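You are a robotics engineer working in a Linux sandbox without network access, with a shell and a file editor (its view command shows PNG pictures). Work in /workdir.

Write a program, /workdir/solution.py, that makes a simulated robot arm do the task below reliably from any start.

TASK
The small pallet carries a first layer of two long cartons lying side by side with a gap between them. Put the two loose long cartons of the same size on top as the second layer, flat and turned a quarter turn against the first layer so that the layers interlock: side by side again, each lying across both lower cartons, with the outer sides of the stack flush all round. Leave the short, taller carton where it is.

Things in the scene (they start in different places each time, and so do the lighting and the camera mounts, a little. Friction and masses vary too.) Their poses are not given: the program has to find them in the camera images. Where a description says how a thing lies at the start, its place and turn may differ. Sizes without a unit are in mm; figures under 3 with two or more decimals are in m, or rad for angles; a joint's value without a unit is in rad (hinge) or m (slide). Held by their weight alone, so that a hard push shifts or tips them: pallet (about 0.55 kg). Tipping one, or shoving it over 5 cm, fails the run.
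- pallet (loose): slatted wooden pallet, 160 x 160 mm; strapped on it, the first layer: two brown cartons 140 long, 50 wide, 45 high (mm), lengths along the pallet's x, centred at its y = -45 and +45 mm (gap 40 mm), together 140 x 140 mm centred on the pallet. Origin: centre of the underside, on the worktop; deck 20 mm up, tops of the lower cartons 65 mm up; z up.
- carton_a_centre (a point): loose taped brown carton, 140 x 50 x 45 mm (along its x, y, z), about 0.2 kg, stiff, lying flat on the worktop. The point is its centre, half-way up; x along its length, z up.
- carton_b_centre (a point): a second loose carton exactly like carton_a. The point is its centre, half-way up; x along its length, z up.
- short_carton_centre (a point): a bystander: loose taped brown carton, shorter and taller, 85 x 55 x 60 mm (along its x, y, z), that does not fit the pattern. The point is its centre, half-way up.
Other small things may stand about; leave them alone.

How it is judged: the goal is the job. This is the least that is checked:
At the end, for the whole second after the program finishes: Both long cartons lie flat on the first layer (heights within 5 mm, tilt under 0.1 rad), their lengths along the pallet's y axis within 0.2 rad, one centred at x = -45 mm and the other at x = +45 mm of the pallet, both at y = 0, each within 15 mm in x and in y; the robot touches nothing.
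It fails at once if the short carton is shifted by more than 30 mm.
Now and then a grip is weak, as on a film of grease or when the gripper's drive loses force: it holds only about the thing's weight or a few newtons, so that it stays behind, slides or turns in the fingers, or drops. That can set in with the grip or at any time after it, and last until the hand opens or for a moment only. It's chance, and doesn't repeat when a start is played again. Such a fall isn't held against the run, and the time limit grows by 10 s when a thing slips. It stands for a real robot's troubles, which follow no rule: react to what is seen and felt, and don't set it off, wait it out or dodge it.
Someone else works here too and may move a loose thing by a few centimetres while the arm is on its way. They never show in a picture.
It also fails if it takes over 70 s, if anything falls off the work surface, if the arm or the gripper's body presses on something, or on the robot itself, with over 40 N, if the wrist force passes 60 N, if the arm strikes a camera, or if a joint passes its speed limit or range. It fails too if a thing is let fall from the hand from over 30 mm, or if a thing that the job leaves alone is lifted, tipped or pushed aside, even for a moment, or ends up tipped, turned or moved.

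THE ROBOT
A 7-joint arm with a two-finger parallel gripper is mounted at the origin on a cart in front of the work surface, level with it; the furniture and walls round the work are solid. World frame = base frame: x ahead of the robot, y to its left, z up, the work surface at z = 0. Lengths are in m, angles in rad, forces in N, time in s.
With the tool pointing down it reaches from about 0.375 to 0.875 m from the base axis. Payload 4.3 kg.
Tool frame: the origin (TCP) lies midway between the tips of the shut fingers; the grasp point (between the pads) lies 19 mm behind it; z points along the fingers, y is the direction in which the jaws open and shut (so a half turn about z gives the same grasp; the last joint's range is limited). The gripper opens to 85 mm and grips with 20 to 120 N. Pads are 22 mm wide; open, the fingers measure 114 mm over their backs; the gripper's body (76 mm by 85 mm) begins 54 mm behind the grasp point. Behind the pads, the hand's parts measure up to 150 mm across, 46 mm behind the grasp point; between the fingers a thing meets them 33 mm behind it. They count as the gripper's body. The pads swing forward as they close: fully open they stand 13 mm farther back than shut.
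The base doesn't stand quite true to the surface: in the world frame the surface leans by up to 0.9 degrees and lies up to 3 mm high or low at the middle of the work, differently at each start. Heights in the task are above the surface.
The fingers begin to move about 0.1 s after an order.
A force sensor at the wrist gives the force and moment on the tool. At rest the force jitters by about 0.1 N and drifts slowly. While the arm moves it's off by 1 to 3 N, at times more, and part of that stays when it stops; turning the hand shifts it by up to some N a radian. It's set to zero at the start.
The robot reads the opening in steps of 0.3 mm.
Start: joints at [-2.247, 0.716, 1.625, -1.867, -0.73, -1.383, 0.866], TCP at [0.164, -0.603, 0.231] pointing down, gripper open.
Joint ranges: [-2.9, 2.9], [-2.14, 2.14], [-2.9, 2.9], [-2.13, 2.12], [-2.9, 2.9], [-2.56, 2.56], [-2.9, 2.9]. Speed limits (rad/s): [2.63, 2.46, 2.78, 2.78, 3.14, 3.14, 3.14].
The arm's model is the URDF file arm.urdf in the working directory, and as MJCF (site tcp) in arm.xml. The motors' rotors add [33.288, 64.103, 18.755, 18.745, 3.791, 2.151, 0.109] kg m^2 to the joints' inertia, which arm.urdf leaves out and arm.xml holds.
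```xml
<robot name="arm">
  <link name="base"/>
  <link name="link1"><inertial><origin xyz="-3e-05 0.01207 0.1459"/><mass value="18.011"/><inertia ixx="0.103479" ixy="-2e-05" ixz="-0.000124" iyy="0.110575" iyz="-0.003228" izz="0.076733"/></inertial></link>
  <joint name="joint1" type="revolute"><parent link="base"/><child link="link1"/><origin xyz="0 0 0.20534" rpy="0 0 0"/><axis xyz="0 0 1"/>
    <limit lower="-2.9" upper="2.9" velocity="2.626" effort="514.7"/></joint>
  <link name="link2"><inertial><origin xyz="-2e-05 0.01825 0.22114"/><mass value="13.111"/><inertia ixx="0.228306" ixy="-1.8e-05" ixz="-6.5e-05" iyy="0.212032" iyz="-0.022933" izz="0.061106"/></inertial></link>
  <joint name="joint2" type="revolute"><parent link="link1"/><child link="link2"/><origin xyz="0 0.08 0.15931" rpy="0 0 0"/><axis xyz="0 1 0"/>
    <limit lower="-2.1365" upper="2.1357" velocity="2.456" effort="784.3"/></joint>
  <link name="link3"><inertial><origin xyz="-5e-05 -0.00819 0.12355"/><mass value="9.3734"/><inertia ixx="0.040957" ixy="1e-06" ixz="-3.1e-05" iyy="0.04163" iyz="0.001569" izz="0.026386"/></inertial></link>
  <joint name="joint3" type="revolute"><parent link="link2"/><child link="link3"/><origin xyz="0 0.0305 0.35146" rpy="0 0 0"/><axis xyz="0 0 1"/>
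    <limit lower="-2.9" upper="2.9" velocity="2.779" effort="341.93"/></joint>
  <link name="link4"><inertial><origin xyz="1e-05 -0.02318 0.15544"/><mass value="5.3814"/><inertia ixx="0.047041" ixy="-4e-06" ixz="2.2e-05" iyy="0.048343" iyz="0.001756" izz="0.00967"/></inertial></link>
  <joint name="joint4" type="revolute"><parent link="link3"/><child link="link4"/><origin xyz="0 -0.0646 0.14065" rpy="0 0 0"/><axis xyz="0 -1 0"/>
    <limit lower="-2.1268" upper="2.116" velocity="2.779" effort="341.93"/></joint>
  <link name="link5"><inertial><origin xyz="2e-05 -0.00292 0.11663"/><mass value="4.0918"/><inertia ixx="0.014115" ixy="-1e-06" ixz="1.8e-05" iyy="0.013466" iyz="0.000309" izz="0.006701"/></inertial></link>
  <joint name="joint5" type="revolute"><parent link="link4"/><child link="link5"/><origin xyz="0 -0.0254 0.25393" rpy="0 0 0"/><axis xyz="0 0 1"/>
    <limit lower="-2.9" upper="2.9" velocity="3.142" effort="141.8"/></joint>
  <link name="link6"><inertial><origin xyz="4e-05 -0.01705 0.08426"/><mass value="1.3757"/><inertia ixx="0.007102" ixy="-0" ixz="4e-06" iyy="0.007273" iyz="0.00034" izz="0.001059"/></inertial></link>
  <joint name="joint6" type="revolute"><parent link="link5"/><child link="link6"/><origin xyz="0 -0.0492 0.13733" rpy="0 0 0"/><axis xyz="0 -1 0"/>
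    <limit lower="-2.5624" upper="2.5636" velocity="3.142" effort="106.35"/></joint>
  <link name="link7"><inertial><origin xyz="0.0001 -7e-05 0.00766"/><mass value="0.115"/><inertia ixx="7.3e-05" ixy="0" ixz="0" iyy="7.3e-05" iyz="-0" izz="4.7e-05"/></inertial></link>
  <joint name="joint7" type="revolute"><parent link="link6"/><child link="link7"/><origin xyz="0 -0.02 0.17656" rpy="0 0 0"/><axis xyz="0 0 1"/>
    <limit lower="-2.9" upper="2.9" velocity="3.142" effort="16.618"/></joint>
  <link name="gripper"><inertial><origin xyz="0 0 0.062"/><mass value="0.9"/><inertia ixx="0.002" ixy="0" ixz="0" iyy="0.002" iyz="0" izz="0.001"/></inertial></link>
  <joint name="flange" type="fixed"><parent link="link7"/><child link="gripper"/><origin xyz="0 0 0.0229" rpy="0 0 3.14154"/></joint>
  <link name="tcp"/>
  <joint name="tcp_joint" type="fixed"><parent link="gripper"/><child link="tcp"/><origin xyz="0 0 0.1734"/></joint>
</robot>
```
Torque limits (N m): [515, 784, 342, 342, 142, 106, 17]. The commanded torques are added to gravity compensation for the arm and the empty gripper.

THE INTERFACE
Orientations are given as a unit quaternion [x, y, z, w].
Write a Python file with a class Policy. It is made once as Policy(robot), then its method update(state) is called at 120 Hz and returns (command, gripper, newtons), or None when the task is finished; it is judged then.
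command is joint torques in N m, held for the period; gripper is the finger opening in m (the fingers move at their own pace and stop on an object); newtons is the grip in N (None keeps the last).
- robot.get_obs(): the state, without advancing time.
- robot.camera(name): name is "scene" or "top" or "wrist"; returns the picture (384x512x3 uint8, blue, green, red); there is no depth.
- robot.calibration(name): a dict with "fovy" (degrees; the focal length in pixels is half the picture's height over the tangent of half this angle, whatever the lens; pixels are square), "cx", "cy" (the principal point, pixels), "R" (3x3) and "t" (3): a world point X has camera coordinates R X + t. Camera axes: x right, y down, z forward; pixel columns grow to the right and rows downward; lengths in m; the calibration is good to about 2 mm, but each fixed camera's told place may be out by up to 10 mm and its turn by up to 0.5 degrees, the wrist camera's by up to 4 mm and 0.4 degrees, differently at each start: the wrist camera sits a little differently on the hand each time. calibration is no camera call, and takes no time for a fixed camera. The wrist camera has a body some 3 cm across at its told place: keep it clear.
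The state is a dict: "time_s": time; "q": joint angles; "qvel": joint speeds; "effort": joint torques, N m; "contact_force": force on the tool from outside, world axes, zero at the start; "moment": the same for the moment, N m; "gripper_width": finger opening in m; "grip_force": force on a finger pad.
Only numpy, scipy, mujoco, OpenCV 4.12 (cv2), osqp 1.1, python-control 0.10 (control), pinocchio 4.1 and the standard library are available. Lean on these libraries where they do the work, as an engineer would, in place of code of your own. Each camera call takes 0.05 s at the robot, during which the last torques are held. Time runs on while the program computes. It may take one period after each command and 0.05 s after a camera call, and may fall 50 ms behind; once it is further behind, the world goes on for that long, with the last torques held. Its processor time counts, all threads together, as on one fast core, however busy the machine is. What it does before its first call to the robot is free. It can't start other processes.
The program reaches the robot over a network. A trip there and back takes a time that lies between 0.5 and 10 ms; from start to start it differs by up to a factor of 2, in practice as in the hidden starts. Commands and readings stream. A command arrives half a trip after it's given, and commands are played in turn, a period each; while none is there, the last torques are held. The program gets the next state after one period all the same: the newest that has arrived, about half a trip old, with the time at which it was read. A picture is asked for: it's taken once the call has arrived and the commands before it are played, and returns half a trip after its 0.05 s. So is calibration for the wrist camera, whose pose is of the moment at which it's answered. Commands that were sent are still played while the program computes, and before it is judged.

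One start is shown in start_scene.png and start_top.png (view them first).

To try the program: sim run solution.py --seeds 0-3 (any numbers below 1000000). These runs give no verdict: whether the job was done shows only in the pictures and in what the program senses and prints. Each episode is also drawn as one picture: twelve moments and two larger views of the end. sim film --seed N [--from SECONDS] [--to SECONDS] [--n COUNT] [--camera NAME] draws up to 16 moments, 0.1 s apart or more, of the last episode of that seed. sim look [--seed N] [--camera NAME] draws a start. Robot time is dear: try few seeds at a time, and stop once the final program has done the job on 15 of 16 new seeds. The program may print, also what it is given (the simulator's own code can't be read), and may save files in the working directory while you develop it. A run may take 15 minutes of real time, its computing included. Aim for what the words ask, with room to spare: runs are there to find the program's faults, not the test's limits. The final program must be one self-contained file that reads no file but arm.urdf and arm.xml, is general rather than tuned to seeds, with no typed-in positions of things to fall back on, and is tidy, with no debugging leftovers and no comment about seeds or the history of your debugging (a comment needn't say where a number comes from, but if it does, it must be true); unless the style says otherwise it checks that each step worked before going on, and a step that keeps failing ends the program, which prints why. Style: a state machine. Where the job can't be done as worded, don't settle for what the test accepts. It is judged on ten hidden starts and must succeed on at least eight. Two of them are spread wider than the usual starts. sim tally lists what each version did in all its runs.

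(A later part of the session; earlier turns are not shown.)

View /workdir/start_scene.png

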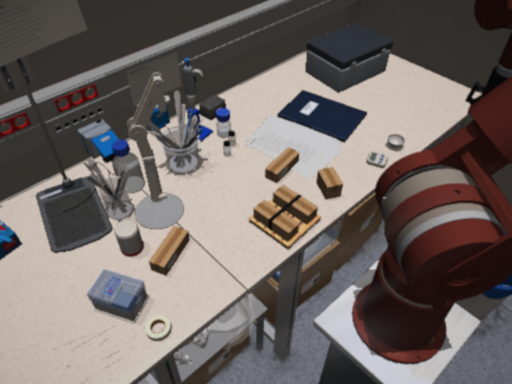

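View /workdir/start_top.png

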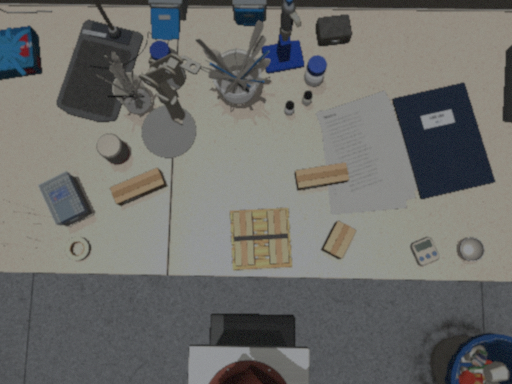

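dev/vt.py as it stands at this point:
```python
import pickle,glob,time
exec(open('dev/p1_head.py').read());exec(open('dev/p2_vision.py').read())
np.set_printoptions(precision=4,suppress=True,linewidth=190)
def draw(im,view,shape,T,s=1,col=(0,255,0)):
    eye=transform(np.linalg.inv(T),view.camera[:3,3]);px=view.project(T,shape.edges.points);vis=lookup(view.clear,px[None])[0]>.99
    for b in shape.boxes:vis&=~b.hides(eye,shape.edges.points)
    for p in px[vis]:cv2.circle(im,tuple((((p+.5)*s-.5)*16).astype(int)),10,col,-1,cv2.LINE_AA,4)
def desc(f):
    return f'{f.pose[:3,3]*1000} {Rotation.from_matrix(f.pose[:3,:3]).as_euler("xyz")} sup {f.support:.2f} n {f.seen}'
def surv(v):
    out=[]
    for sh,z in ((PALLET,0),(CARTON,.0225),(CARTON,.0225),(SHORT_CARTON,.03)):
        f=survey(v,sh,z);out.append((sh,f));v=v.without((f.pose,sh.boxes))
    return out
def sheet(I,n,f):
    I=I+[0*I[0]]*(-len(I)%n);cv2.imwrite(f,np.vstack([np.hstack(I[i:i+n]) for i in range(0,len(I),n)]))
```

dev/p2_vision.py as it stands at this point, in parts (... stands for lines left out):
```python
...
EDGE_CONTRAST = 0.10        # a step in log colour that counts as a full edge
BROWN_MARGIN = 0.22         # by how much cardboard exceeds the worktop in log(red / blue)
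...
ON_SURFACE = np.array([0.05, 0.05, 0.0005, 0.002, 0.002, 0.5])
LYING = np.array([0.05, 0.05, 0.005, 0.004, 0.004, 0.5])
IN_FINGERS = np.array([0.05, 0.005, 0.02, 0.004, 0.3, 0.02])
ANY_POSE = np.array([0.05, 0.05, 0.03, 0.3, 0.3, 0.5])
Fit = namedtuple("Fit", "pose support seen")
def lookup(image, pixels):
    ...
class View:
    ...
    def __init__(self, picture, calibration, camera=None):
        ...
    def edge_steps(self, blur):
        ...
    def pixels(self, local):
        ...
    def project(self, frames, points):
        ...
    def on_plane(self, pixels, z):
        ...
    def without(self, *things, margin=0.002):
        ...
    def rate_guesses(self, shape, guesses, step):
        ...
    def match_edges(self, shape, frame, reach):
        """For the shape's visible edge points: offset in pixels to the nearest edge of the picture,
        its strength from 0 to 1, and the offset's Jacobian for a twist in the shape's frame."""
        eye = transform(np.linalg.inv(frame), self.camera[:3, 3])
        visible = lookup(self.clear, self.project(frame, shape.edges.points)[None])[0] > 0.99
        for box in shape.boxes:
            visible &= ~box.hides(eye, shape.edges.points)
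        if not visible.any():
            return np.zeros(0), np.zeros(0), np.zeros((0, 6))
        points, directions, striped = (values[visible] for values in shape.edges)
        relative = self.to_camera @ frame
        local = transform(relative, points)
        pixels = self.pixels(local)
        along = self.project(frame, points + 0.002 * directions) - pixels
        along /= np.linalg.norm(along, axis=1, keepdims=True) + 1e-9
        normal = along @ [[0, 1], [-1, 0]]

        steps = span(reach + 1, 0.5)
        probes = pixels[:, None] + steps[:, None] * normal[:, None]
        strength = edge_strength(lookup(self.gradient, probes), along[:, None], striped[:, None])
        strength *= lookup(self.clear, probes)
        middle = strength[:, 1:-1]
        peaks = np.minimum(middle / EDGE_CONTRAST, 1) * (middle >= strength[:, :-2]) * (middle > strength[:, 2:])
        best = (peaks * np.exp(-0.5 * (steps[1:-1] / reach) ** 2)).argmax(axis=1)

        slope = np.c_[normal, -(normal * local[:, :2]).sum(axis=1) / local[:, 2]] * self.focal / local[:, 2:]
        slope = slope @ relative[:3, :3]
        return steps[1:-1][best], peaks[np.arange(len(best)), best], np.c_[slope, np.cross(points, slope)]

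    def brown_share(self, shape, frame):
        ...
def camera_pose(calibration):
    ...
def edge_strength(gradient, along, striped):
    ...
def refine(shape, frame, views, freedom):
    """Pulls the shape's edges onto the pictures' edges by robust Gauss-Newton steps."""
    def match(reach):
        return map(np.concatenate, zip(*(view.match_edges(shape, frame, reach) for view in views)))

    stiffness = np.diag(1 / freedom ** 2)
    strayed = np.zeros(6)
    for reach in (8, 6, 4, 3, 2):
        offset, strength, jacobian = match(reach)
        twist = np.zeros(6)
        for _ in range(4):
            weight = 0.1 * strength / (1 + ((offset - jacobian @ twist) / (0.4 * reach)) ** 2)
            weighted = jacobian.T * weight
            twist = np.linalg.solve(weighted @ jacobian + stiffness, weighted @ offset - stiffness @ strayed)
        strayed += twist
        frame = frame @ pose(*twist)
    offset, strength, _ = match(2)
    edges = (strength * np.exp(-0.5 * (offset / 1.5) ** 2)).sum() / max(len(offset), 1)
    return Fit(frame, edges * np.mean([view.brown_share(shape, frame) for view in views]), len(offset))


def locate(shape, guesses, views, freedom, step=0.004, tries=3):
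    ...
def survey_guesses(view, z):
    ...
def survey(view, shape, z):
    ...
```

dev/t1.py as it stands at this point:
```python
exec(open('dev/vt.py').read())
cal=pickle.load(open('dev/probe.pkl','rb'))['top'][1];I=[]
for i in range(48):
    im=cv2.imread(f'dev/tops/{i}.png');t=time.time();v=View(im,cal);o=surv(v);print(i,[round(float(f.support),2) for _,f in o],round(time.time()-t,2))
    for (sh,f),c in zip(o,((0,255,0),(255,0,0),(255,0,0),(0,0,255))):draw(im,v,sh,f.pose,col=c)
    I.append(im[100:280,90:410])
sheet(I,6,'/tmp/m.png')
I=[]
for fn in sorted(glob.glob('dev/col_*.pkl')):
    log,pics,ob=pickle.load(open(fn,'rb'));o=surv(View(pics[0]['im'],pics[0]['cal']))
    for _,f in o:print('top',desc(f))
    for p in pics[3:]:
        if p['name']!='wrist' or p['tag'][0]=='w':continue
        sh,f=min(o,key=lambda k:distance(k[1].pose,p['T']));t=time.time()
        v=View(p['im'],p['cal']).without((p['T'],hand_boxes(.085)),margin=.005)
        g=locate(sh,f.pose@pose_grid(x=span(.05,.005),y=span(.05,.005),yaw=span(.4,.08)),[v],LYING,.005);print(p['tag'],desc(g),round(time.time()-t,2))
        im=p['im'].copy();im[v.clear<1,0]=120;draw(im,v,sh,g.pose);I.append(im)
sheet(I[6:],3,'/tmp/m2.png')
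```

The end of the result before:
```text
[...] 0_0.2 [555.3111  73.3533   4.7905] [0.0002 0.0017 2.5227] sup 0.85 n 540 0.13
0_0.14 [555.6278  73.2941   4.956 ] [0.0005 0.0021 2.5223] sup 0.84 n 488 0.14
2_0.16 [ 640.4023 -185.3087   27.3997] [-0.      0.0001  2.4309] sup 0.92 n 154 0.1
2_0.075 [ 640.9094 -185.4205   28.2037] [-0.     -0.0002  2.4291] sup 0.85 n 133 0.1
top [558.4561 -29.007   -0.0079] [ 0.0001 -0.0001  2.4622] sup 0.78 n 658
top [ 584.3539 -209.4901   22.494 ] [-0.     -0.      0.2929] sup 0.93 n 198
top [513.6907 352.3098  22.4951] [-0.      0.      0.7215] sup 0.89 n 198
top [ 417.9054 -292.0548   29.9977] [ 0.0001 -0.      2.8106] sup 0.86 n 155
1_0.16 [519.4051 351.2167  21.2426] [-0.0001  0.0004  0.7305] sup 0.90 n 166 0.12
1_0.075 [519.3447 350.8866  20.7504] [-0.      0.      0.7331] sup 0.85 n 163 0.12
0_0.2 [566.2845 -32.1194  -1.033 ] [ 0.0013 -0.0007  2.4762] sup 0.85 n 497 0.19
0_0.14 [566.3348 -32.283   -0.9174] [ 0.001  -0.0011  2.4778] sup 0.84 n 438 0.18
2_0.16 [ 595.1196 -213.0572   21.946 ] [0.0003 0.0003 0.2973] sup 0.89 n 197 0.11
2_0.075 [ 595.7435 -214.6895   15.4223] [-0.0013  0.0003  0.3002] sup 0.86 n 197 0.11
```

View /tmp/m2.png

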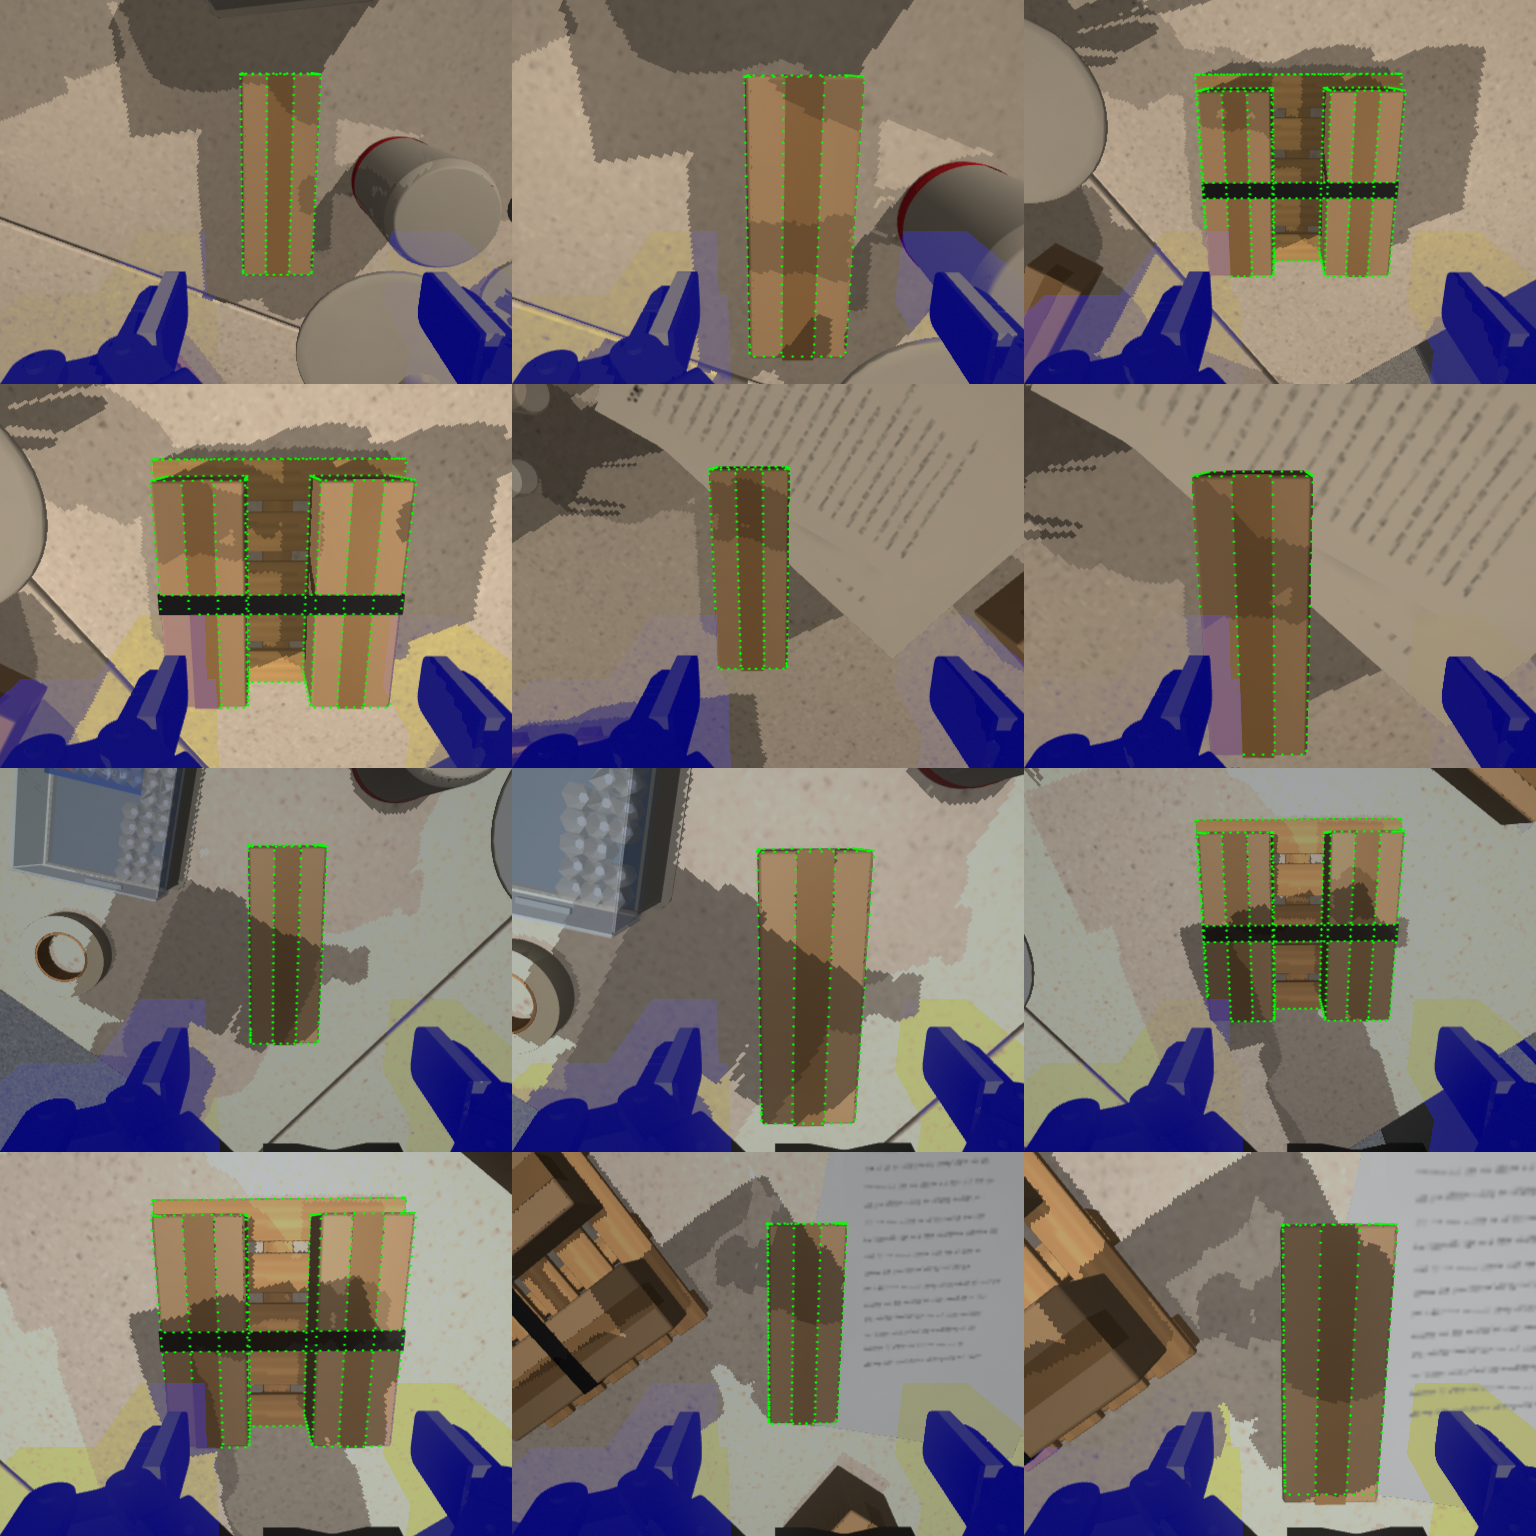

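```bash
cd /workdir; python - <<'E'
s=open('dev/p2_vision.py').read()
s=s.replace('''        peaks = np.minimum(middle / EDGE_CONTRAST, 1) * (middle >= strength[:, :-2]) * (middle > strength[:, 2:])
        best = (peaks * np.exp(-0.5 * (steps[1:-1] / reach) ** 2)).argmax(axis=1)
''','''        peaks = middle * (middle >= strength[:, :-2]) * (middle > strength[:, 2:]) / EDGE_CONTRAST
        best = (peaks / (peaks + 2) * np.exp(-0.5 * (steps[1:-1] / reach) ** 2)).argmax(axis=1)
        found = np.minimum(peaks[np.arange(len(best)), best], 1)
''').replace("peaks[np.arange(len(best)), best], np.c_","found, np.c_").replace("for reach in (8, 6, 4, 3, 2)","for reach in (10, 7, 4, 3, 2)")
open('dev/p2_vision.py','w').write(s)
E
cat > dev/p3_arm.py <<'E'
# ---------------------------------------------------------------- arm

SPEED_LIMITS = np.array([2.63, 2.46, 2.78, 2.78, 3.14, 3.14, 3.14])
TORQUE_LIMITS = np.array([515, 784, 342, 342, 142, 106, 17])
DRY_FRICTION = np.array([22.0, 27.0, 13.0, 20.0, 6.1, 4.9, 0.56])       # measured on the arm
VISCOUS_FRICTION = np.array([26.0, 35.0, 11.0, 21.0, 7.3, 5.4, 0.3])    # measured on the arm
BANDWIDTH = 20.0            # rad/s
COMMAND_DELAY = 0.012
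ELBOW = -0.7                # joint 3 is kept here, which lets the hand come close to the base
TWIST_CENTRE = -0.5         # hand yaw against the outward direction with joint 7 near mid-range
FREE_JOINTS = [0, 1, 3, 4, 5, 6]
POINTING_DOWN = pose(roll=np.pi)

Pace = namedtuple("Pace", "speed acceleration")
FAST, LADEN, CAREFUL, FEELING = Pace(0.7, 1.8), Pace(0.45, 1.0), Pace(0.045, 0.5), Pace(0.025, 0.5)


def polar(tool):
    """Tool pose as radius, bearing, height, twist against the bearing, roll and pitch."""
    roll, pitch, yaw = Rotation.from_matrix((tool @ POINTING_DOWN)[:3, :3]).as_euler("xyz")
    x, y, z = tool[:3, 3]
    bearing = np.arctan2(y, x)
    return np.array([np.hypot(x, y), bearing, z, wrap(yaw - bearing - TWIST_CENTRE) + TWIST_CENTRE, roll, pitch])


def from_polar(radius, bearing, z, twist, roll, pitch):
    return pose(radius * np.cos(bearing), radius * np.sin(bearing), z, roll, pitch, bearing + twist) @ POINTING_DOWN


def minimum_jerk(u):
    """Progress from 0 to 1, and its first two derivatives."""
    u = min(u, 1.0)
    return u ** 3 * (10 - 15 * u + 6 * u * u), 30 * (u * (1 - u)) ** 2, 60 * u * (1 - u) * (1 - 2 * u)


class Arm:
    """Plans tool paths that swing round the base, and tracks them with computed torque."""

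    def __init__(self):
        self.model = mujoco.MjModel.from_xml_path("arm.xml")
        self.model.opt.gravity[:] = 0
        self.data = mujoco.MjData(self.model)
        self.path = self.goal = self.time = None
        self.clock, self.duration, self.rate, self.slowing = 0.0, 1.0, 1.0, 0.0
        self.integral = np.zeros(7)

    def tool_pose(self, q):
        self.data.qpos[:] = q
        mujoco.mj_kinematics(self.model, self.data)
        tool = np.eye(4)
        tool[:3, :3], tool[:3, 3] = self.data.site_xmat[0].reshape(3, 3), self.data.site_xpos[0]
        return tool

    def solve(self, tool, q):
        """Joint angles for a tool pose, near q and with its joint 3; None if there are none."""
        q, jacobian = q.copy(), np.zeros((6, 7))
        for _ in range(20):
            now = self.tool_pose(q)
            error = np.r_[tool[:3, 3] - now[:3, 3], cv2.Rodrigues(tool[:3, :3] @ now[:3, :3].T)[0].ravel()]
            if np.abs(error).max() < 2e-5:
                return q
            mujoco.mj_comPos(self.model, self.data)
            mujoco.mj_jacSite(self.model, self.data, jacobian[:3], jacobian[3:], 0)
            free = jacobian[:, FREE_JOINTS]
            step = np.linalg.solve(free.T @ free + 1e-6 * np.eye(6), free.T @ error)
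            q[FREE_JOINTS] += step * min(1, 0.3 / np.abs(step).max())
        return None

    def plan(self, tool, margin=0.04):
        """Joint waypoints from the last goal to a tool pose; None if they leave the joints' ranges."""
        start, end = polar(self.tool_pose(self.goal)), polar(tool)
        shares = np.linspace(0, 1, 6 + int(5 * np.abs(end - start).max()))[1:]
        waypoints = [self.goal]
        for share, step in zip(shares, from_polar(*(start + np.outer(shares, end - start)).T)):
            q = waypoints[-1].copy()
            q[2] = self.goal[2] + share * (ELBOW - self.goal[2])
            q = self.solve(step, q)
            if q is None or np.any(np.abs(q) > self.model.jnt_range[:, 1] - 0.04):
                return None
            waypoints.append(q)
        return np.array(waypoints) if abs(q[6]) < self.model.jnt_range[6, 1] - margin else None

    def follow(self, waypoints, pace):
        points = np.array([self.tool_pose(q)[:3, 3] for q in waypoints])
        length = np.linalg.norm(np.diff(points, axis=0), axis=1).sum()
        sweep = np.abs(np.diff(waypoints, axis=0)).max(axis=0) * (len(waypoints) - 1)
        self.duration = max(0.3, 1.875 * length / pace.speed, np.sqrt(5.8 * length / pace.acceleration),
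                            1.875 * (sweep / SPEED_LIMITS).max() / 0.7, np.sqrt(5.8 * sweep.max() / 5))
        self.path = CubicSpline(np.linspace(0, 1, len(waypoints)), waypoints)
        self.goal = waypoints[-1]
        self.clock, self.rate, self.slowing = 0.0, 1.0, 0.0

    def hold(self, q):
        self.path, self.goal = None, q.copy()

    def brake(self, seconds):
        """Comes to rest along the path."""
        self.slowing = 1 / seconds

    def reference(self, elapsed):
        """Advances along the path; returns the wanted angles, speeds and accelerations."""
        if self.path is not None:
            self.rate = max(0.0, self.rate - self.slowing * elapsed)
            self.clock += self.rate * elapsed
            s, ds, _ = minimum_jerk(self.clock / self.duration)
            if self.clock < self.duration and self.rate > 0:
                rate = self.rate / self.duration
                ahead, d1, d2 = minimum_jerk((self.clock + COMMAND_DELAY) / self.duration)
                acceleration = (self.path(ahead, 1) * (d2 * rate ** 2 - d1 * self.slowing / self.duration)
                                + self.path(ahead, 2) * (d1 * rate) ** 2)
                return self.path(s), self.path(s, 1) * ds * rate, acceleration
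            self.hold(self.path(s))
        return self.goal, np.zeros(7), np.zeros(7)

    def torque(self, state):
        elapsed = PERIOD if self.time is None else min(state["time_s"] - self.time, 3 * PERIOD)
        self.time = state["time_s"]
        q, speed, acceleration = self.reference(elapsed)
        error = q - state["q"]
        self.integral = np.clip(self.integral + 4 * error * elapsed, -0.02, 0.02)
        self.data.qpos[:], self.data.qvel[:] = state["q"], speed
        self.data.qacc[:] = (acceleration + BANDWIDTH ** 2 * (error + self.integral)
                             + 1.6 * BANDWIDTH * (speed - state["qvel"]))
        mujoco.mj_inverse(self.model, self.data)
        soon = speed + COMMAND_DELAY * acceleration
        friction = DRY_FRICTION * np.tanh(soon / 0.005) + VISCOUS_FRICTION * soon
        return np.clip(self.data.qfrc_inverse + friction, -0.9 * TORQUE_LIMITS, 0.9 * TORQUE_LIMITS)


E
cat > dev/p4_policy.py <<'E'
# ---------------------------------------------------------------- the job

OPENING, GRIP_FORCE = 0.074, 60.0
GRASP_DEPTH = 0.036         # of the TCP below the carton's top
HOVER = 0.14                # of the TCP above the grasp, for the first close look
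PREGRASP = 0.046            # the same, for the last look
PRESET = 0.012              # of the carton above the first layer, for the last look
GOOD_SUPPORT = 0.5
PLACE_TOLERANCE, TURN_TOLERANCE = 0.006, 0.06
MAX_FAILURES = 5

NEARBY = pose_grid(x=span(0.055, 0.005), y=span(0.055, 0.005), yaw=span(0.4, 0.08))
SLIPPED = pose_grid(x=span(0.048, 0.004), z=np.arange(-0.032, 0.017, 0.004), pitch=span(0.8, 0.1))
HALF_TURNS = pose(yaw=np.array([0, np.pi]))


class State(Enum):
    SURVEY = auto()
    CHOOSE = auto()
    APPROACH = auto()
    ALIGN = auto()
    GRASP = auto()
    LIFT = auto()
    CARRY = auto()
    AIM = auto()
    LOWER = auto()
    RELEASE = auto()
    INSPECT = auto()
    PUT_BACK = auto()
    SEARCH = auto()
    DONE = auto()


class Setback(Exception):
    """A step did not work; the machine goes on in the given state."""

    def __init__(self, reason, resume):
        super().__init__(reason)
        self.resume = resume


class Carton:
    def __init__(self, frame):
        self.pose = frame       # where it was last seen
        self.home = frame       # where it lay at the start: a free spot on the worktop


def top_of(shape, frame):
    return max(transform(frame, box.corners())[:, 2].max() for box in shape.boxes)


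class Policy:
    """The state machine. Each state is a generator that yields once a period and returns the next state."""

    def __init__(self, robot):
        self.robot = robot
        self.arm = Arm()
        self.state = robot.get_obs()
        self.arm.hold(self.state["q"])
        self.wrist_lens = robot.calibration("wrist")
        self.mount = np.linalg.inv(self.tool) @ camera_pose(self.wrist_lens)
        self.opening = OPENING
        self.pallet = self.short = self.carton = self.other = None
        self.grasp_pose = None  # of the tool, in the carton's frame
        self.held = None        # the carton's pose in the tool frame, while it is carried
        self.side = 1           # of the pallet's x axis, for the carton at hand
        self.machine = self.run()

    def update(self, state):
        self.state = state
        try:
            next(self.machine)
        except StopIteration:
            return None
        return self.arm.torque(state), self.opening, GRIP_FORCE

    def run(self):
        step, failures = State.SURVEY, Counter()
        while step is not State.DONE:
            try:
                step = yield from getattr(self, step.name.lower())()
            except Setback as setback:
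                print(f"{self.state['time_s']:.1f} s, {step.name}: {setback}")
                failures[step] += 1
                if failures[step] >= MAX_FAILURES or setback.resume is None:
                    print(f"Giving up in {step.name}: {setback}")
                    yield from self.settle()
                    return
                step = setback.resume
                yield
        print(f"{self.state['time_s']:.1f} s: the second layer is complete")

    # ------------------------------------------------------------ states

    def survey(self):
        """Finds the pallet and the three cartons in the top camera's picture."""
        yield
        view = View(self.robot.camera("top"), self.robot.calibration("top"))
        found = []
        for name, shape, z in (("pallet", PALLET, 0), ("first long carton", CARTON, HEIGHT / 2),
                               ("second long carton", CARTON, HEIGHT / 2),
                               ("short carton", SHORT_CARTON, SHORT_CARTON.top)):
            fit = survey(view, shape, z)
            if fit.support < GOOD_SUPPORT:
                raise Setback(f"the {name} is not to be seen", State.SURVEY)
            found.append(fit.pose)
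            view = view.without((fit.pose, shape.boxes))
        self.pallet, first, second, self.short = found
        self.carton, self.other = Carton(first), Carton(second)
        return State.CHOOSE

    def choose(self):
        """Takes the uppermost carton that is not in place, or else the nearest, and gives it a side."""
        yield
        cartons = [self.carton, self.other]
        waiting = [carton for carton in cartons if not self.in_place(carton.pose)]
        if not waiting:
            return State.DONE
        if min(waiting, key=lambda c: distance(c.pose, self.tool) - 50 * (c.pose[2, 3] - HEIGHT / 2) ** 2 * 10) is self.other:
            self.carton, self.other = self.other, self.carton
        mine, others = (self.on_pallet(carton.pose)[0, 3] for carton in (self.carton, self.other))
        stacked = self.carton.pose[2, 3] > LAYER_TOP > self.other.pose[2, 3]
        self.side = np.copysign(1, mine if stacked else -others)
        return State.APPROACH

    def approach(self):
        """Goes above the carton and looks at it closely."""
        self.opening = OPENING
        self.plan_grasp()
        yield from self.travel(self.above_grasp(HOVER), FAST)
        self.find_carton(self.look())
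        return State.ALIGN

    def align(self):
        """Brings the fingertips just above the carton and checks that it is still there."""
        self.plan_grasp()
        before = self.carton.pose
        yield from self.travel(self.above_grasp(PREGRASP), FAST)
        self.find_carton(self.look())
        if distance(before, self.carton.pose) > 0.005 or abs(yaw_of(np.linalg.inv(before) @ self.carton.pose)) > 0.08:
            raise Setback("the carton has moved", State.ALIGN)
        return State.GRASP

    def grasp(self):
        """Lowers the fingers round the carton and closes them."""
        start = self.tool
        if (yield from self.feel(self.above_grasp(0), CAREFUL, 5.0)):
            yield from self.move(start, FAST)
            raise Setback("the hand met something on its way down", State.APPROACH)
        yield from self.work_fingers(0.0)
        if abs(self.state["gripper_width"] - WIDTH) > 0.003:
            width = self.state["gripper_width"]
            yield from self.work_fingers(OPENING)
            yield from self.move(start, FAST)
            raise Setback(f"the fingers closed to {width * 1000:.0f} mm", State.SEARCH)
        self.held = np.linalg.inv(self.grasp_pose)
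        return State.LIFT

    def lift(self):
        """Lifts the carton and checks that it came along as it was gripped."""
        yield from self.move(at_height(self.tool, self.safe_height()), LADEN)
        gripped = self.held
        self.find_held(self.look())
        slip = np.linalg.inv(gripped) @ self.held
        if abs(slip[2, 3]) > 0.010 or tilt_of(slip) > 0.2:
            raise Setback("the carton slid in the fingers", State.PUT_BACK)
        return State.CARRY

    def carry(self):
        """Takes the carton over the pallet, to where it hides least of it, and looks at both."""
        goal = self.best_tool(self.slot() @ HALF_TURNS @ np.linalg.inv(self.level_held()))
        goal = goal @ pose(y=SLOT_OFFSET + transform(np.linalg.inv(goal), self.pallet[:3, 3])[1])
        yield from self.travel(at_height(goal, self.safe_height()), LADEN)
        view = self.look()
        self.find_held(view)
        self.find_pallet(view)
        return State.AIM

    def aim(self):
        """Brings the carton just above its place and checks its seat in the fingers once more."""
        yield from self.travel(raised(self.placing_tool(), PRESET), LADEN)
        view = self.look()
        self.find_held(view)
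        error = np.linalg.inv(self.slot()) @ self.tool @ self.level_held()
        if np.hypot(*error[:2, 3]) > 0.004 or tilt_of(error) > 0.08:
            raise Setback("the carton moved in the fingers", State.AIM)
        return State.LOWER

    def lower(self):
        """Lowers the carton until the first layer bears it."""
        goal = self.placing_tool()
        touched = yield from self.feel(raised(goal, -0.008), FEELING, 3.5)
        if touched and self.tool[2, 3] - goal[2, 3] > 0.009:
            raise Setback("the carton met something above its place", State.CARRY)
        return State.RELEASE

    def release(self):
        """Opens the fingers and draws the hand clear."""
        self.carton.pose, self.held = self.tool @ self.level_held(), None
        yield from self.work_fingers(OPENING)
        yield from self.move(raised(self.tool, PREGRASP + 0.01), LADEN)
        return State.INSPECT

    def inspect(self):
        """Looks at the whole stack from above; a carton that is off is taken again."""
        yield from self.travel(self.lookout(self.pallet, 0.21), FAST)
        view = self.look()
        self.find_pallet(view)
        self.find_carton(view)
        if self.other.pose[2, 3] > LAYER_TOP:
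            fit = self.search_near(CARTON, self.other.pose, view)
            self.other.pose = fit.pose
        if not self.in_place(self.carton.pose):
            raise Setback("the carton is not in its place", State.CHOOSE)
        return State.CHOOSE

    def put_back(self):
        """Sets a badly held carton down on the spot where it lay at the start."""
        goal = self.best_tool(self.carton.home @ HALF_TURNS @ np.linalg.inv(self.level_held()))
        yield from self.travel(raised(goal, 0.025), LADEN)
        yield from self.feel(raised(goal, -0.008), FEELING, 3.5)
        yield from self.release()
        return State.APPROACH

    def search(self):
        """Looks for a carton that is not where it was thought to be."""
        self.held = None
        yield from self.work_fingers(OPENING)
        yield from self.travel(self.lookout(self.carton.pose, 0.21), FAST)
        view = self.look()
        fits = [locate(CARTON, at_height(self.carton.pose, z) @ NEARBY, [view], LYING, 0.005)
                for z in (HEIGHT / 2, LAYER_TOP + HEIGHT / 2)]
        fit = max(fits, key=lambda fit: fit.support)
        if fit.support < GOOD_SUPPORT:
            raise Setback("the carton is not to be found", State.SEARCH)
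        self.carton.pose = fit.pose
        return State.CHOOSE

    # ------------------------------------------------------------ seeing

    @property
    def tool(self):
        return self.arm.tool_pose(self.state["q"])

    def look(self):
        view = View(self.robot.camera("wrist"), self.wrist_lens, self.tool @ self.mount)
        return view.without((self.tool, hand_boxes(self.state["gripper_width"])), margin=0.004)

    def search_near(self, shape, frame, view):
        return locate(shape, frame @ NEARBY, [view], LYING, 0.005)

    def find_carton(self, view):
        fit = self.search_near(CARTON, self.carton.pose, view)
        if fit.support < GOOD_SUPPORT:
            raise Setback("the carton is not where it was", State.SEARCH)
        self.carton.pose = fit.pose

    def find_pallet(self, view):
        covers = [self.other.pose, self.carton.pose if self.held is None else self.tool @ self.held]
        fit = self.search_near(PALLET, self.pallet, view.without(*((c, CARTON.boxes) for c in covers), margin=0.001))
        if fit.support < GOOD_SUPPORT:
            raise Setback("the pallet is not to be seen", State.CARRY if self.held is not None else State.INSPECT)
        self.pallet = fit.pose

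    def find_held(self, view):
        fit = refine(CARTON, self.tool @ self.held, [view], IN_FINGERS)
        if fit.support < 0.7:
            wide = locate(CARTON, self.tool @ self.held @ SLIPPED, [view], IN_FINGERS)
            fit = max(fit, wide, key=lambda fit: fit.support)
        if fit.support < GOOD_SUPPORT:
            raise Setback("the carton's seat in the fingers is unclear", State.PUT_BACK)
        self.held = np.linalg.inv(self.tool) @ fit.pose

    # ------------------------------------------------------------ where to go

    def on_pallet(self, frame):
        return np.linalg.inv(self.pallet) @ frame

    def slot(self):
        return self.pallet @ pose(x=self.side * SLOT_OFFSET, z=LAYER_TOP + HEIGHT / 2, yaw=np.pi / 2)

    def in_place(self, frame):
        frame = self.on_pallet(frame)
        x, y, z = frame[:3, 3]
        return (max(abs(abs(x) - SLOT_OFFSET), abs(y)) < PLACE_TOLERANCE and abs(z - LAYER_TOP - HEIGHT / 2) < 0.008
                and abs(wrap(yaw_of(frame) - np.pi / 2, np.pi)) < TURN_TOLERANCE and tilt_of(frame) < 0.08)

    def obstacles(self):
        return [(PALLET, self.pallet), (SHORT_CARTON, self.short), (CARTON, self.other.pose)]

    def safe_height(self):
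        """The TCP height at which the hand and its load pass over everything."""
        top = max(top_of(*thing) for thing in self.obstacles())
        if self.held is None:
            return max(top, top_of(CARTON, self.carton.pose), LAYER_TOP + HEIGHT) + 0.03
        return max(top + 0.02, 0.10) + transform(self.held, CARTON.boxes[0].corners())[:, 2].max()

    def level_held(self):
        """The held carton's pose, less any tilt small enough to be an error of measurement."""
        _, pitch, yaw = Rotation.from_matrix((POINTING_DOWN @ self.held)[:3, :3]).as_euler("xyz")
        level = POINTING_DOWN @ pose(pitch=pitch if abs(pitch) > 0.04 else 0, yaw=yaw)
        level[:3, 3] = self.held[:3, 3]
        return level

    def best_tool(self, options):
        """Of equivalent tool poses, a reachable one with little turning and the camera not far out."""
        def cost(tool):
            waypoints = self.arm.plan(tool, margin=0.1)
            if waypoints is None:
                return np.inf
            outreach = np.hypot(*(tool @ self.mount)[:2, 3])
            return 0.012 * abs(waypoints[-1, 6] - waypoints[0, 6]) + max(0, outreach - 0.66)
        return min(options, key=cost)

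    def nearest_tool(self, options):
        """Of equivalent tool poses, the one turned as the hand is now, if it is within reach."""
        nearest = max(options, key=lambda tool: tool[:3, 0] @ self.tool[:3, 0])
        return nearest if self.arm.plan(nearest) is not None else self.best_tool(options)

    def plan_grasp(self):
        options = self.carton.pose @ HALF_TURNS @ pose(z=HEIGHT / 2 - GRASP_DEPTH) @ POINTING_DOWN
        close = distance(self.tool, self.carton.pose) < 0.06
        tool = self.nearest_tool(options) if close else self.best_tool(options)
        self.grasp_pose = np.linalg.inv(self.carton.pose) @ tool

    def above_grasp(self, height):
        return self.carton.pose @ self.grasp_pose @ pose(z=-height)

    def placing_tool(self):
        return self.nearest_tool(self.slot() @ HALF_TURNS @ np.linalg.inv(self.level_held()))

    def lookout(self, frame, z):
        """The tool pose above a spot, with the hand turned as it is now."""
        return self.nearest_tool(pose(*frame[:2, 3], z, yaw=yaw_of(self.tool)) @ HALF_TURNS @ POINTING_DOWN)

    # ------------------------------------------------------------ moving

    def wait(self, seconds):
        for _ in range(round(seconds / PERIOD)):
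            yield

    def settle(self):
        for tick in range(40):
            yield
            if tick > 6 and self.arm.path is None and np.abs(self.state["qvel"]).max() < 0.006:
                return

    def start_move(self, goal, pace):
        waypoints = self.arm.plan(goal)
        if waypoints is None:
            raise Setback(f"the point {goal[:3, 3].round(3)} is out of reach", None)
        yield from self.wait(0.025)
        self.arm.follow(waypoints, pace)

    def watch_grip(self):
        """Stops the arm if the fingers have closed on nothing."""
        if self.held is not None and self.state["gripper_width"] < WIDTH - 0.012:
            self.carton.pose, self.held = self.tool @ self.held, None
            self.opening = self.state["gripper_width"]
            self.arm.brake(0.25)
            yield from self.settle()
            raise Setback("the carton slipped out of the fingers", State.SEARCH)

    def move(self, goal, pace):
        yield from self.start_move(goal, pace)
        while self.arm.path is not None:
            yield
            yield from self.watch_grip()
        yield from self.settle()

    def travel(self, goal, pace):
        """Moves to the goal, by way of the safe height unless it is straight above or below."""
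        safe, here = self.safe_height(), self.tool
        if distance(here, goal) > 0.008 or here[:3, 0] @ goal[:3, 0] < 0.99:
            if here[2, 3] < safe - 0.008:
                yield from self.move(at_height(here, safe), pace)
            if goal[2, 3] < safe - 0.008:
                yield from self.move(at_height(goal, safe), pace)
        yield from self.move(goal, pace)

    def feel(self, goal, pace, newtons):
        """Moves towards the goal until the hand meets something; returns whether it did."""
        yield from self.start_move(goal, pace)
        free = self.state["contact_force"].copy()
        while self.arm.path is not None:
            yield
            yield from self.watch_grip()
            force = self.state["contact_force"] - free
            if force[2] > newtons or np.hypot(*force[:2]) > 3 * newtons:
                self.arm.hold(self.state["q"])
                yield from self.settle()
                return True
        return False

    def work_fingers(self, opening):
        """Orders an opening and waits until the fingers have come to rest."""
        self.opening = opening
        yield from self.wait(0.2)
        for _ in range(20):
            before = self.state["gripper_width"]
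            yield from self.wait(0.1)
            if abs(self.state["gripper_width"] - before) < 0.0005:
                return
E
cat > dev/p5_debug.py <<'E'


import pickle, time
np.set_printoptions(precision=3,suppress=True,linewidth=170)
_Base=Policy; FITS=[]; DEPTH=[0]
def _wrapfit(fn,name):
    def g(shape,a,views,*r,**k):
        DEPTH[0]+=1; f=fn(shape,a,views,*r,**k); DEPTH[0]-=1
        if not DEPTH[0]:
            sn=[n for n,v in globals().items() if v is shape][0]
            FITS.append(dict(shape=sn,pose=f.pose,support=f.support,seen=f.seen,pic=views[-1].pic,clear=np.packbits(views[-1].clear>.5),fn=name))
        return f
    return g
refine=_wrapfit(refine,'refine'); locate=_wrapfit(locate,'locate')
PICS=[]; _vi=View.__init__
def _init(s,picture,calibration,camera=None):
    _vi(s,picture,calibration,camera); s.pic=len(PICS); P=ME[0]
    PICS.append(dict(im=picture,cal=calibration,camera=s.camera,t=P.state['time_s'],step=P.stepname,tool=P.tool,held=P.held,w=P.state['gripper_width'],pallet=P.pallet,carton=P.carton and P.carton.pose,other=P.other and P.other.pose,short=P.short))
View.__init__=_init; ME=[None]
class Policy(_Base):
    def __init__(s,robot):
        ME[0]=s; s.log=[]; s.steps=[]; s.stepname=''
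        for st in State:
            n=st.name.lower()
            if hasattr(s,n):
                def mk(f,n):
                    def g(): s.stepname=n; s.steps.append((s.state['time_s'],n)); return (yield from f())
                    return g
                setattr(s,n,mk(getattr(s,n),n))
        super().__init__(robot)
    def dump(s):
        pickle.dump(dict(log=np.array(s.log),steps=s.steps,pics=PICS,fits=FITS),open('/workdir/dev/last.pkl','wb'))
    def update(s,st):
        try: r=super().update(st)
        except Exception: s.dump(); raise
        s.log.append(np.r_[st['time_s'],s.tool[:3,3],st['contact_force'],st['gripper_width'],st['grip_force'],st['q'],st['moment']])
        if r is None or (st['time_s']>68 and len(s.log)%120==0):
            s.dump()
            for c in (s.carton,s.other):
                f=s.on_pallet(c.pose);print('final',f[:3,3]*1000,round(wrap(yaw_of(f)-np.pi/2,np.pi),3))
        return r if r is None else INJECT(s,st,r)
INJECT=lambda s,st,r:r
E
cat > dev/go.sh <<'E'
#!/bin/bash
cd /workdir
cat dev/p1_head.py dev/p2_vision.py dev/p3_arm.py dev/p4_policy.py > solution.py
cat solution.py dev/p5_debug.py $EXTRA > dev/debug.py
for s in "$@"; do rm -f dev/last.pkl; sim run dev/debug.py --seeds $s; mv dev/last.pkl dev/run_$s$TAG.pkl; done
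E
chmod +x dev/go.sh
cat > dev/show.py <<'E'
import sys
exec(open('solution.py').read())
exec(''.join(open('dev/vt.py').read().split('\n',2)[2]));import pickle
d=pickle.load(open(f'dev/run_{sys.argv[1]}.pkl','rb'));I=[]
lo,hi=(float(sys.argv[2]),float(sys.argv[3])) if len(sys.argv)>2 else (0,999)
print(' '.join(f'{n}@{t:.1f}' for t,n in d['steps']))
for k,p in enumerate(d['pics']):
    if not lo<=p['t']<=hi:continue
    im=p['im'].copy();v=View(p['im'],p['cal'],p['camera'])
    for f in d['fits']:
        if f['pic']!=k:continue
        v.clear=np.unpackbits(f['clear']).reshape(384,512).astype('f');sh=globals()[f['shape']]
        draw(im,v,sh,f['pose'],col=(0,255,0) if sh is PALLET else (255,255,0))
        print(k,f"{p['t']:.1f}",p['step'],f['shape'],f['fn'],desc(Fit(f['pose'],f['support'],f['seen'])), ('held',(np.linalg.inv(p['tool'])@f['pose'])[:3,3]*1000) if p['held'] is not None and sh is CARTON else '')
    cv2.putText(im,f"{k} {p['step']} {p['t']:.1f}",(5,18),0,.6,(0,0,255),2);I.append(im)
sheet(I[:20],4,'/tmp/m.png')
E
dev/go.sh 0; python dev/show.py 0
```

View /tmp/m.png

```text
seed 0: ran (27.6 s, 0.63 s of it while the program computed)
  peaks (forces smoothed over 0.04 s; joint_speed as a share of its limit): {'wrist_N': 44.37, 'joint_speed': 0.7}
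  printed:
    26.3 s: the second layer is complete
    final [46.855  2.252 84.105] 0.003
    final [-47.183   0.631  84.372] 0.005
seed 0 drawn, picture: /workdir/pics/film_5_0.png
1 run
survey@0.0 choose@0.0 approach@0.5 align@3.2 grasp@3.9 lift@6.3 carry@7.2 aim@8.6 lower@9.9 release@11.0 inspect@12.0 choose@13.0 approach@13.2 align@15.2 grasp@16.3 lift@18.7 carry@19.6 aim@21.4 lower@22.9 release@24.1 inspect@25.1 choose@26.1
0 0.0 survey PALLET locate [495.6861   7.0181   0.0104] [-0.     -0.0001  2.3671] sup 0.79 n 658 
0 0.0 survey CARTON locate [ 481.8374 -227.5717   22.5021] [0.     0.     1.1757] sup 0.90 n 198 
0 0.0 survey CARTON locate [539.5793 361.8293  22.5012] [-0.      0.      0.3875] sup 0.81 n 197 
0 0.0 survey SHORT_CARTON locate [ 666.7499 -286.7182   30.0004] [-0.      0.      2.4934] sup 0.91 n 155 
1 3.2 approach CARTON locate [ 477.3504 -225.6725   22.8781] [ 0.0001 -0.0003  1.1887] sup 0.88 n 166 
2 3.9 align CARTON locate [ 476.7192 -225.5213   22.3278] [ 0.0002 -0.0006  1.1934] sup 0.87 n 149 
3 7.2 lift CARTON refine [ 473.2298 -224.6823  120.148 ] [ 0.001  -0.0094  1.1954] sup 0.89 n 89 ('held', array([  0.354 ,   2.8082, -11.1028]))
4 8.6 carry CARTON refine [461.5952  40.8448 123.2108] [ 0.0002 -0.0095  0.7974] sup 0.86 n 89 ('held', array([  0.404 ,   2.7945, -11.2651]))
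4 8.6 carry PALLET locate [490.1157   8.9841   2.9917] [-0.001  -0.0003  2.3733] sup 0.76 n 263 
5 9.9 aim CARTON refine [523.0615 -22.0203 106.2787] [ 0.0001 -0.0596  0.8051] sup 0.72 n 85 ('held', array([ -0.6559,   2.5105, -15.0036]))
6 13.0 inspect PALLET locate [490.5286   8.7157   3.2334] [-0.0013 -0.0001  2.3717] sup 0.80 n 362 
6 13.0 inspect CARTON locate [522.9951 -24.3362  89.532 ] [ 0.0014 -0.026   0.8034] sup 0.87 n 175 
7 15.2 approach CARTON locate [528.9708 357.1788  26.9297] [-0.      0.0003  0.3994] sup 0.93 n 163 
8 16.3 align CARTON locate [529.7112 356.9223  27.2315] [-0.0001  0.0005  0.3987] sup 0.91 n 147 
9 19.6 lift CARTON refine [531.1907 354.1004 154.8193] [-0.0001  0.001   0.4018] sup 0.89 n 87 ('held', array([  0.54  ,   2.7023, -11.9391]))
10 21.4 carry CARTON refine [524.8448 -24.2322 156.5666] [0.0009 0.0288 0.7953] sup 0.75 n 87 ('held', array([  1.1566,   2.7438, -12.1844]))
10 21.4 carry PALLET locate [488.2568   3.1914   4.6244] [-0.0008 -0.0005  2.3728] sup 0.82 n 275 
11 22.9 aim CARTON refine [457.1308  35.2218 101.7439] [ 0.0007 -0.0231  0.8078] sup 0.80 n 91 ('held', array([ 2.526 ,  3.0978, -9.8501]))
12 26.1 inspect PALLET locate [488.0091   3.5165   4.1804] [-0.0008 -0.0006  2.3715] sup 0.79 n 206 
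12 26.1 inspect CARTON locate [452.7984  34.4352  88.3131] [ 0.0002 -0.0009  0.8035] sup 0.82 n 173 
12 26.1 inspect CARTON locate [521.4329 -29.8699  88.5222] [ 0.0023 -0.0256  0.8062] sup 0.79 n 187
```

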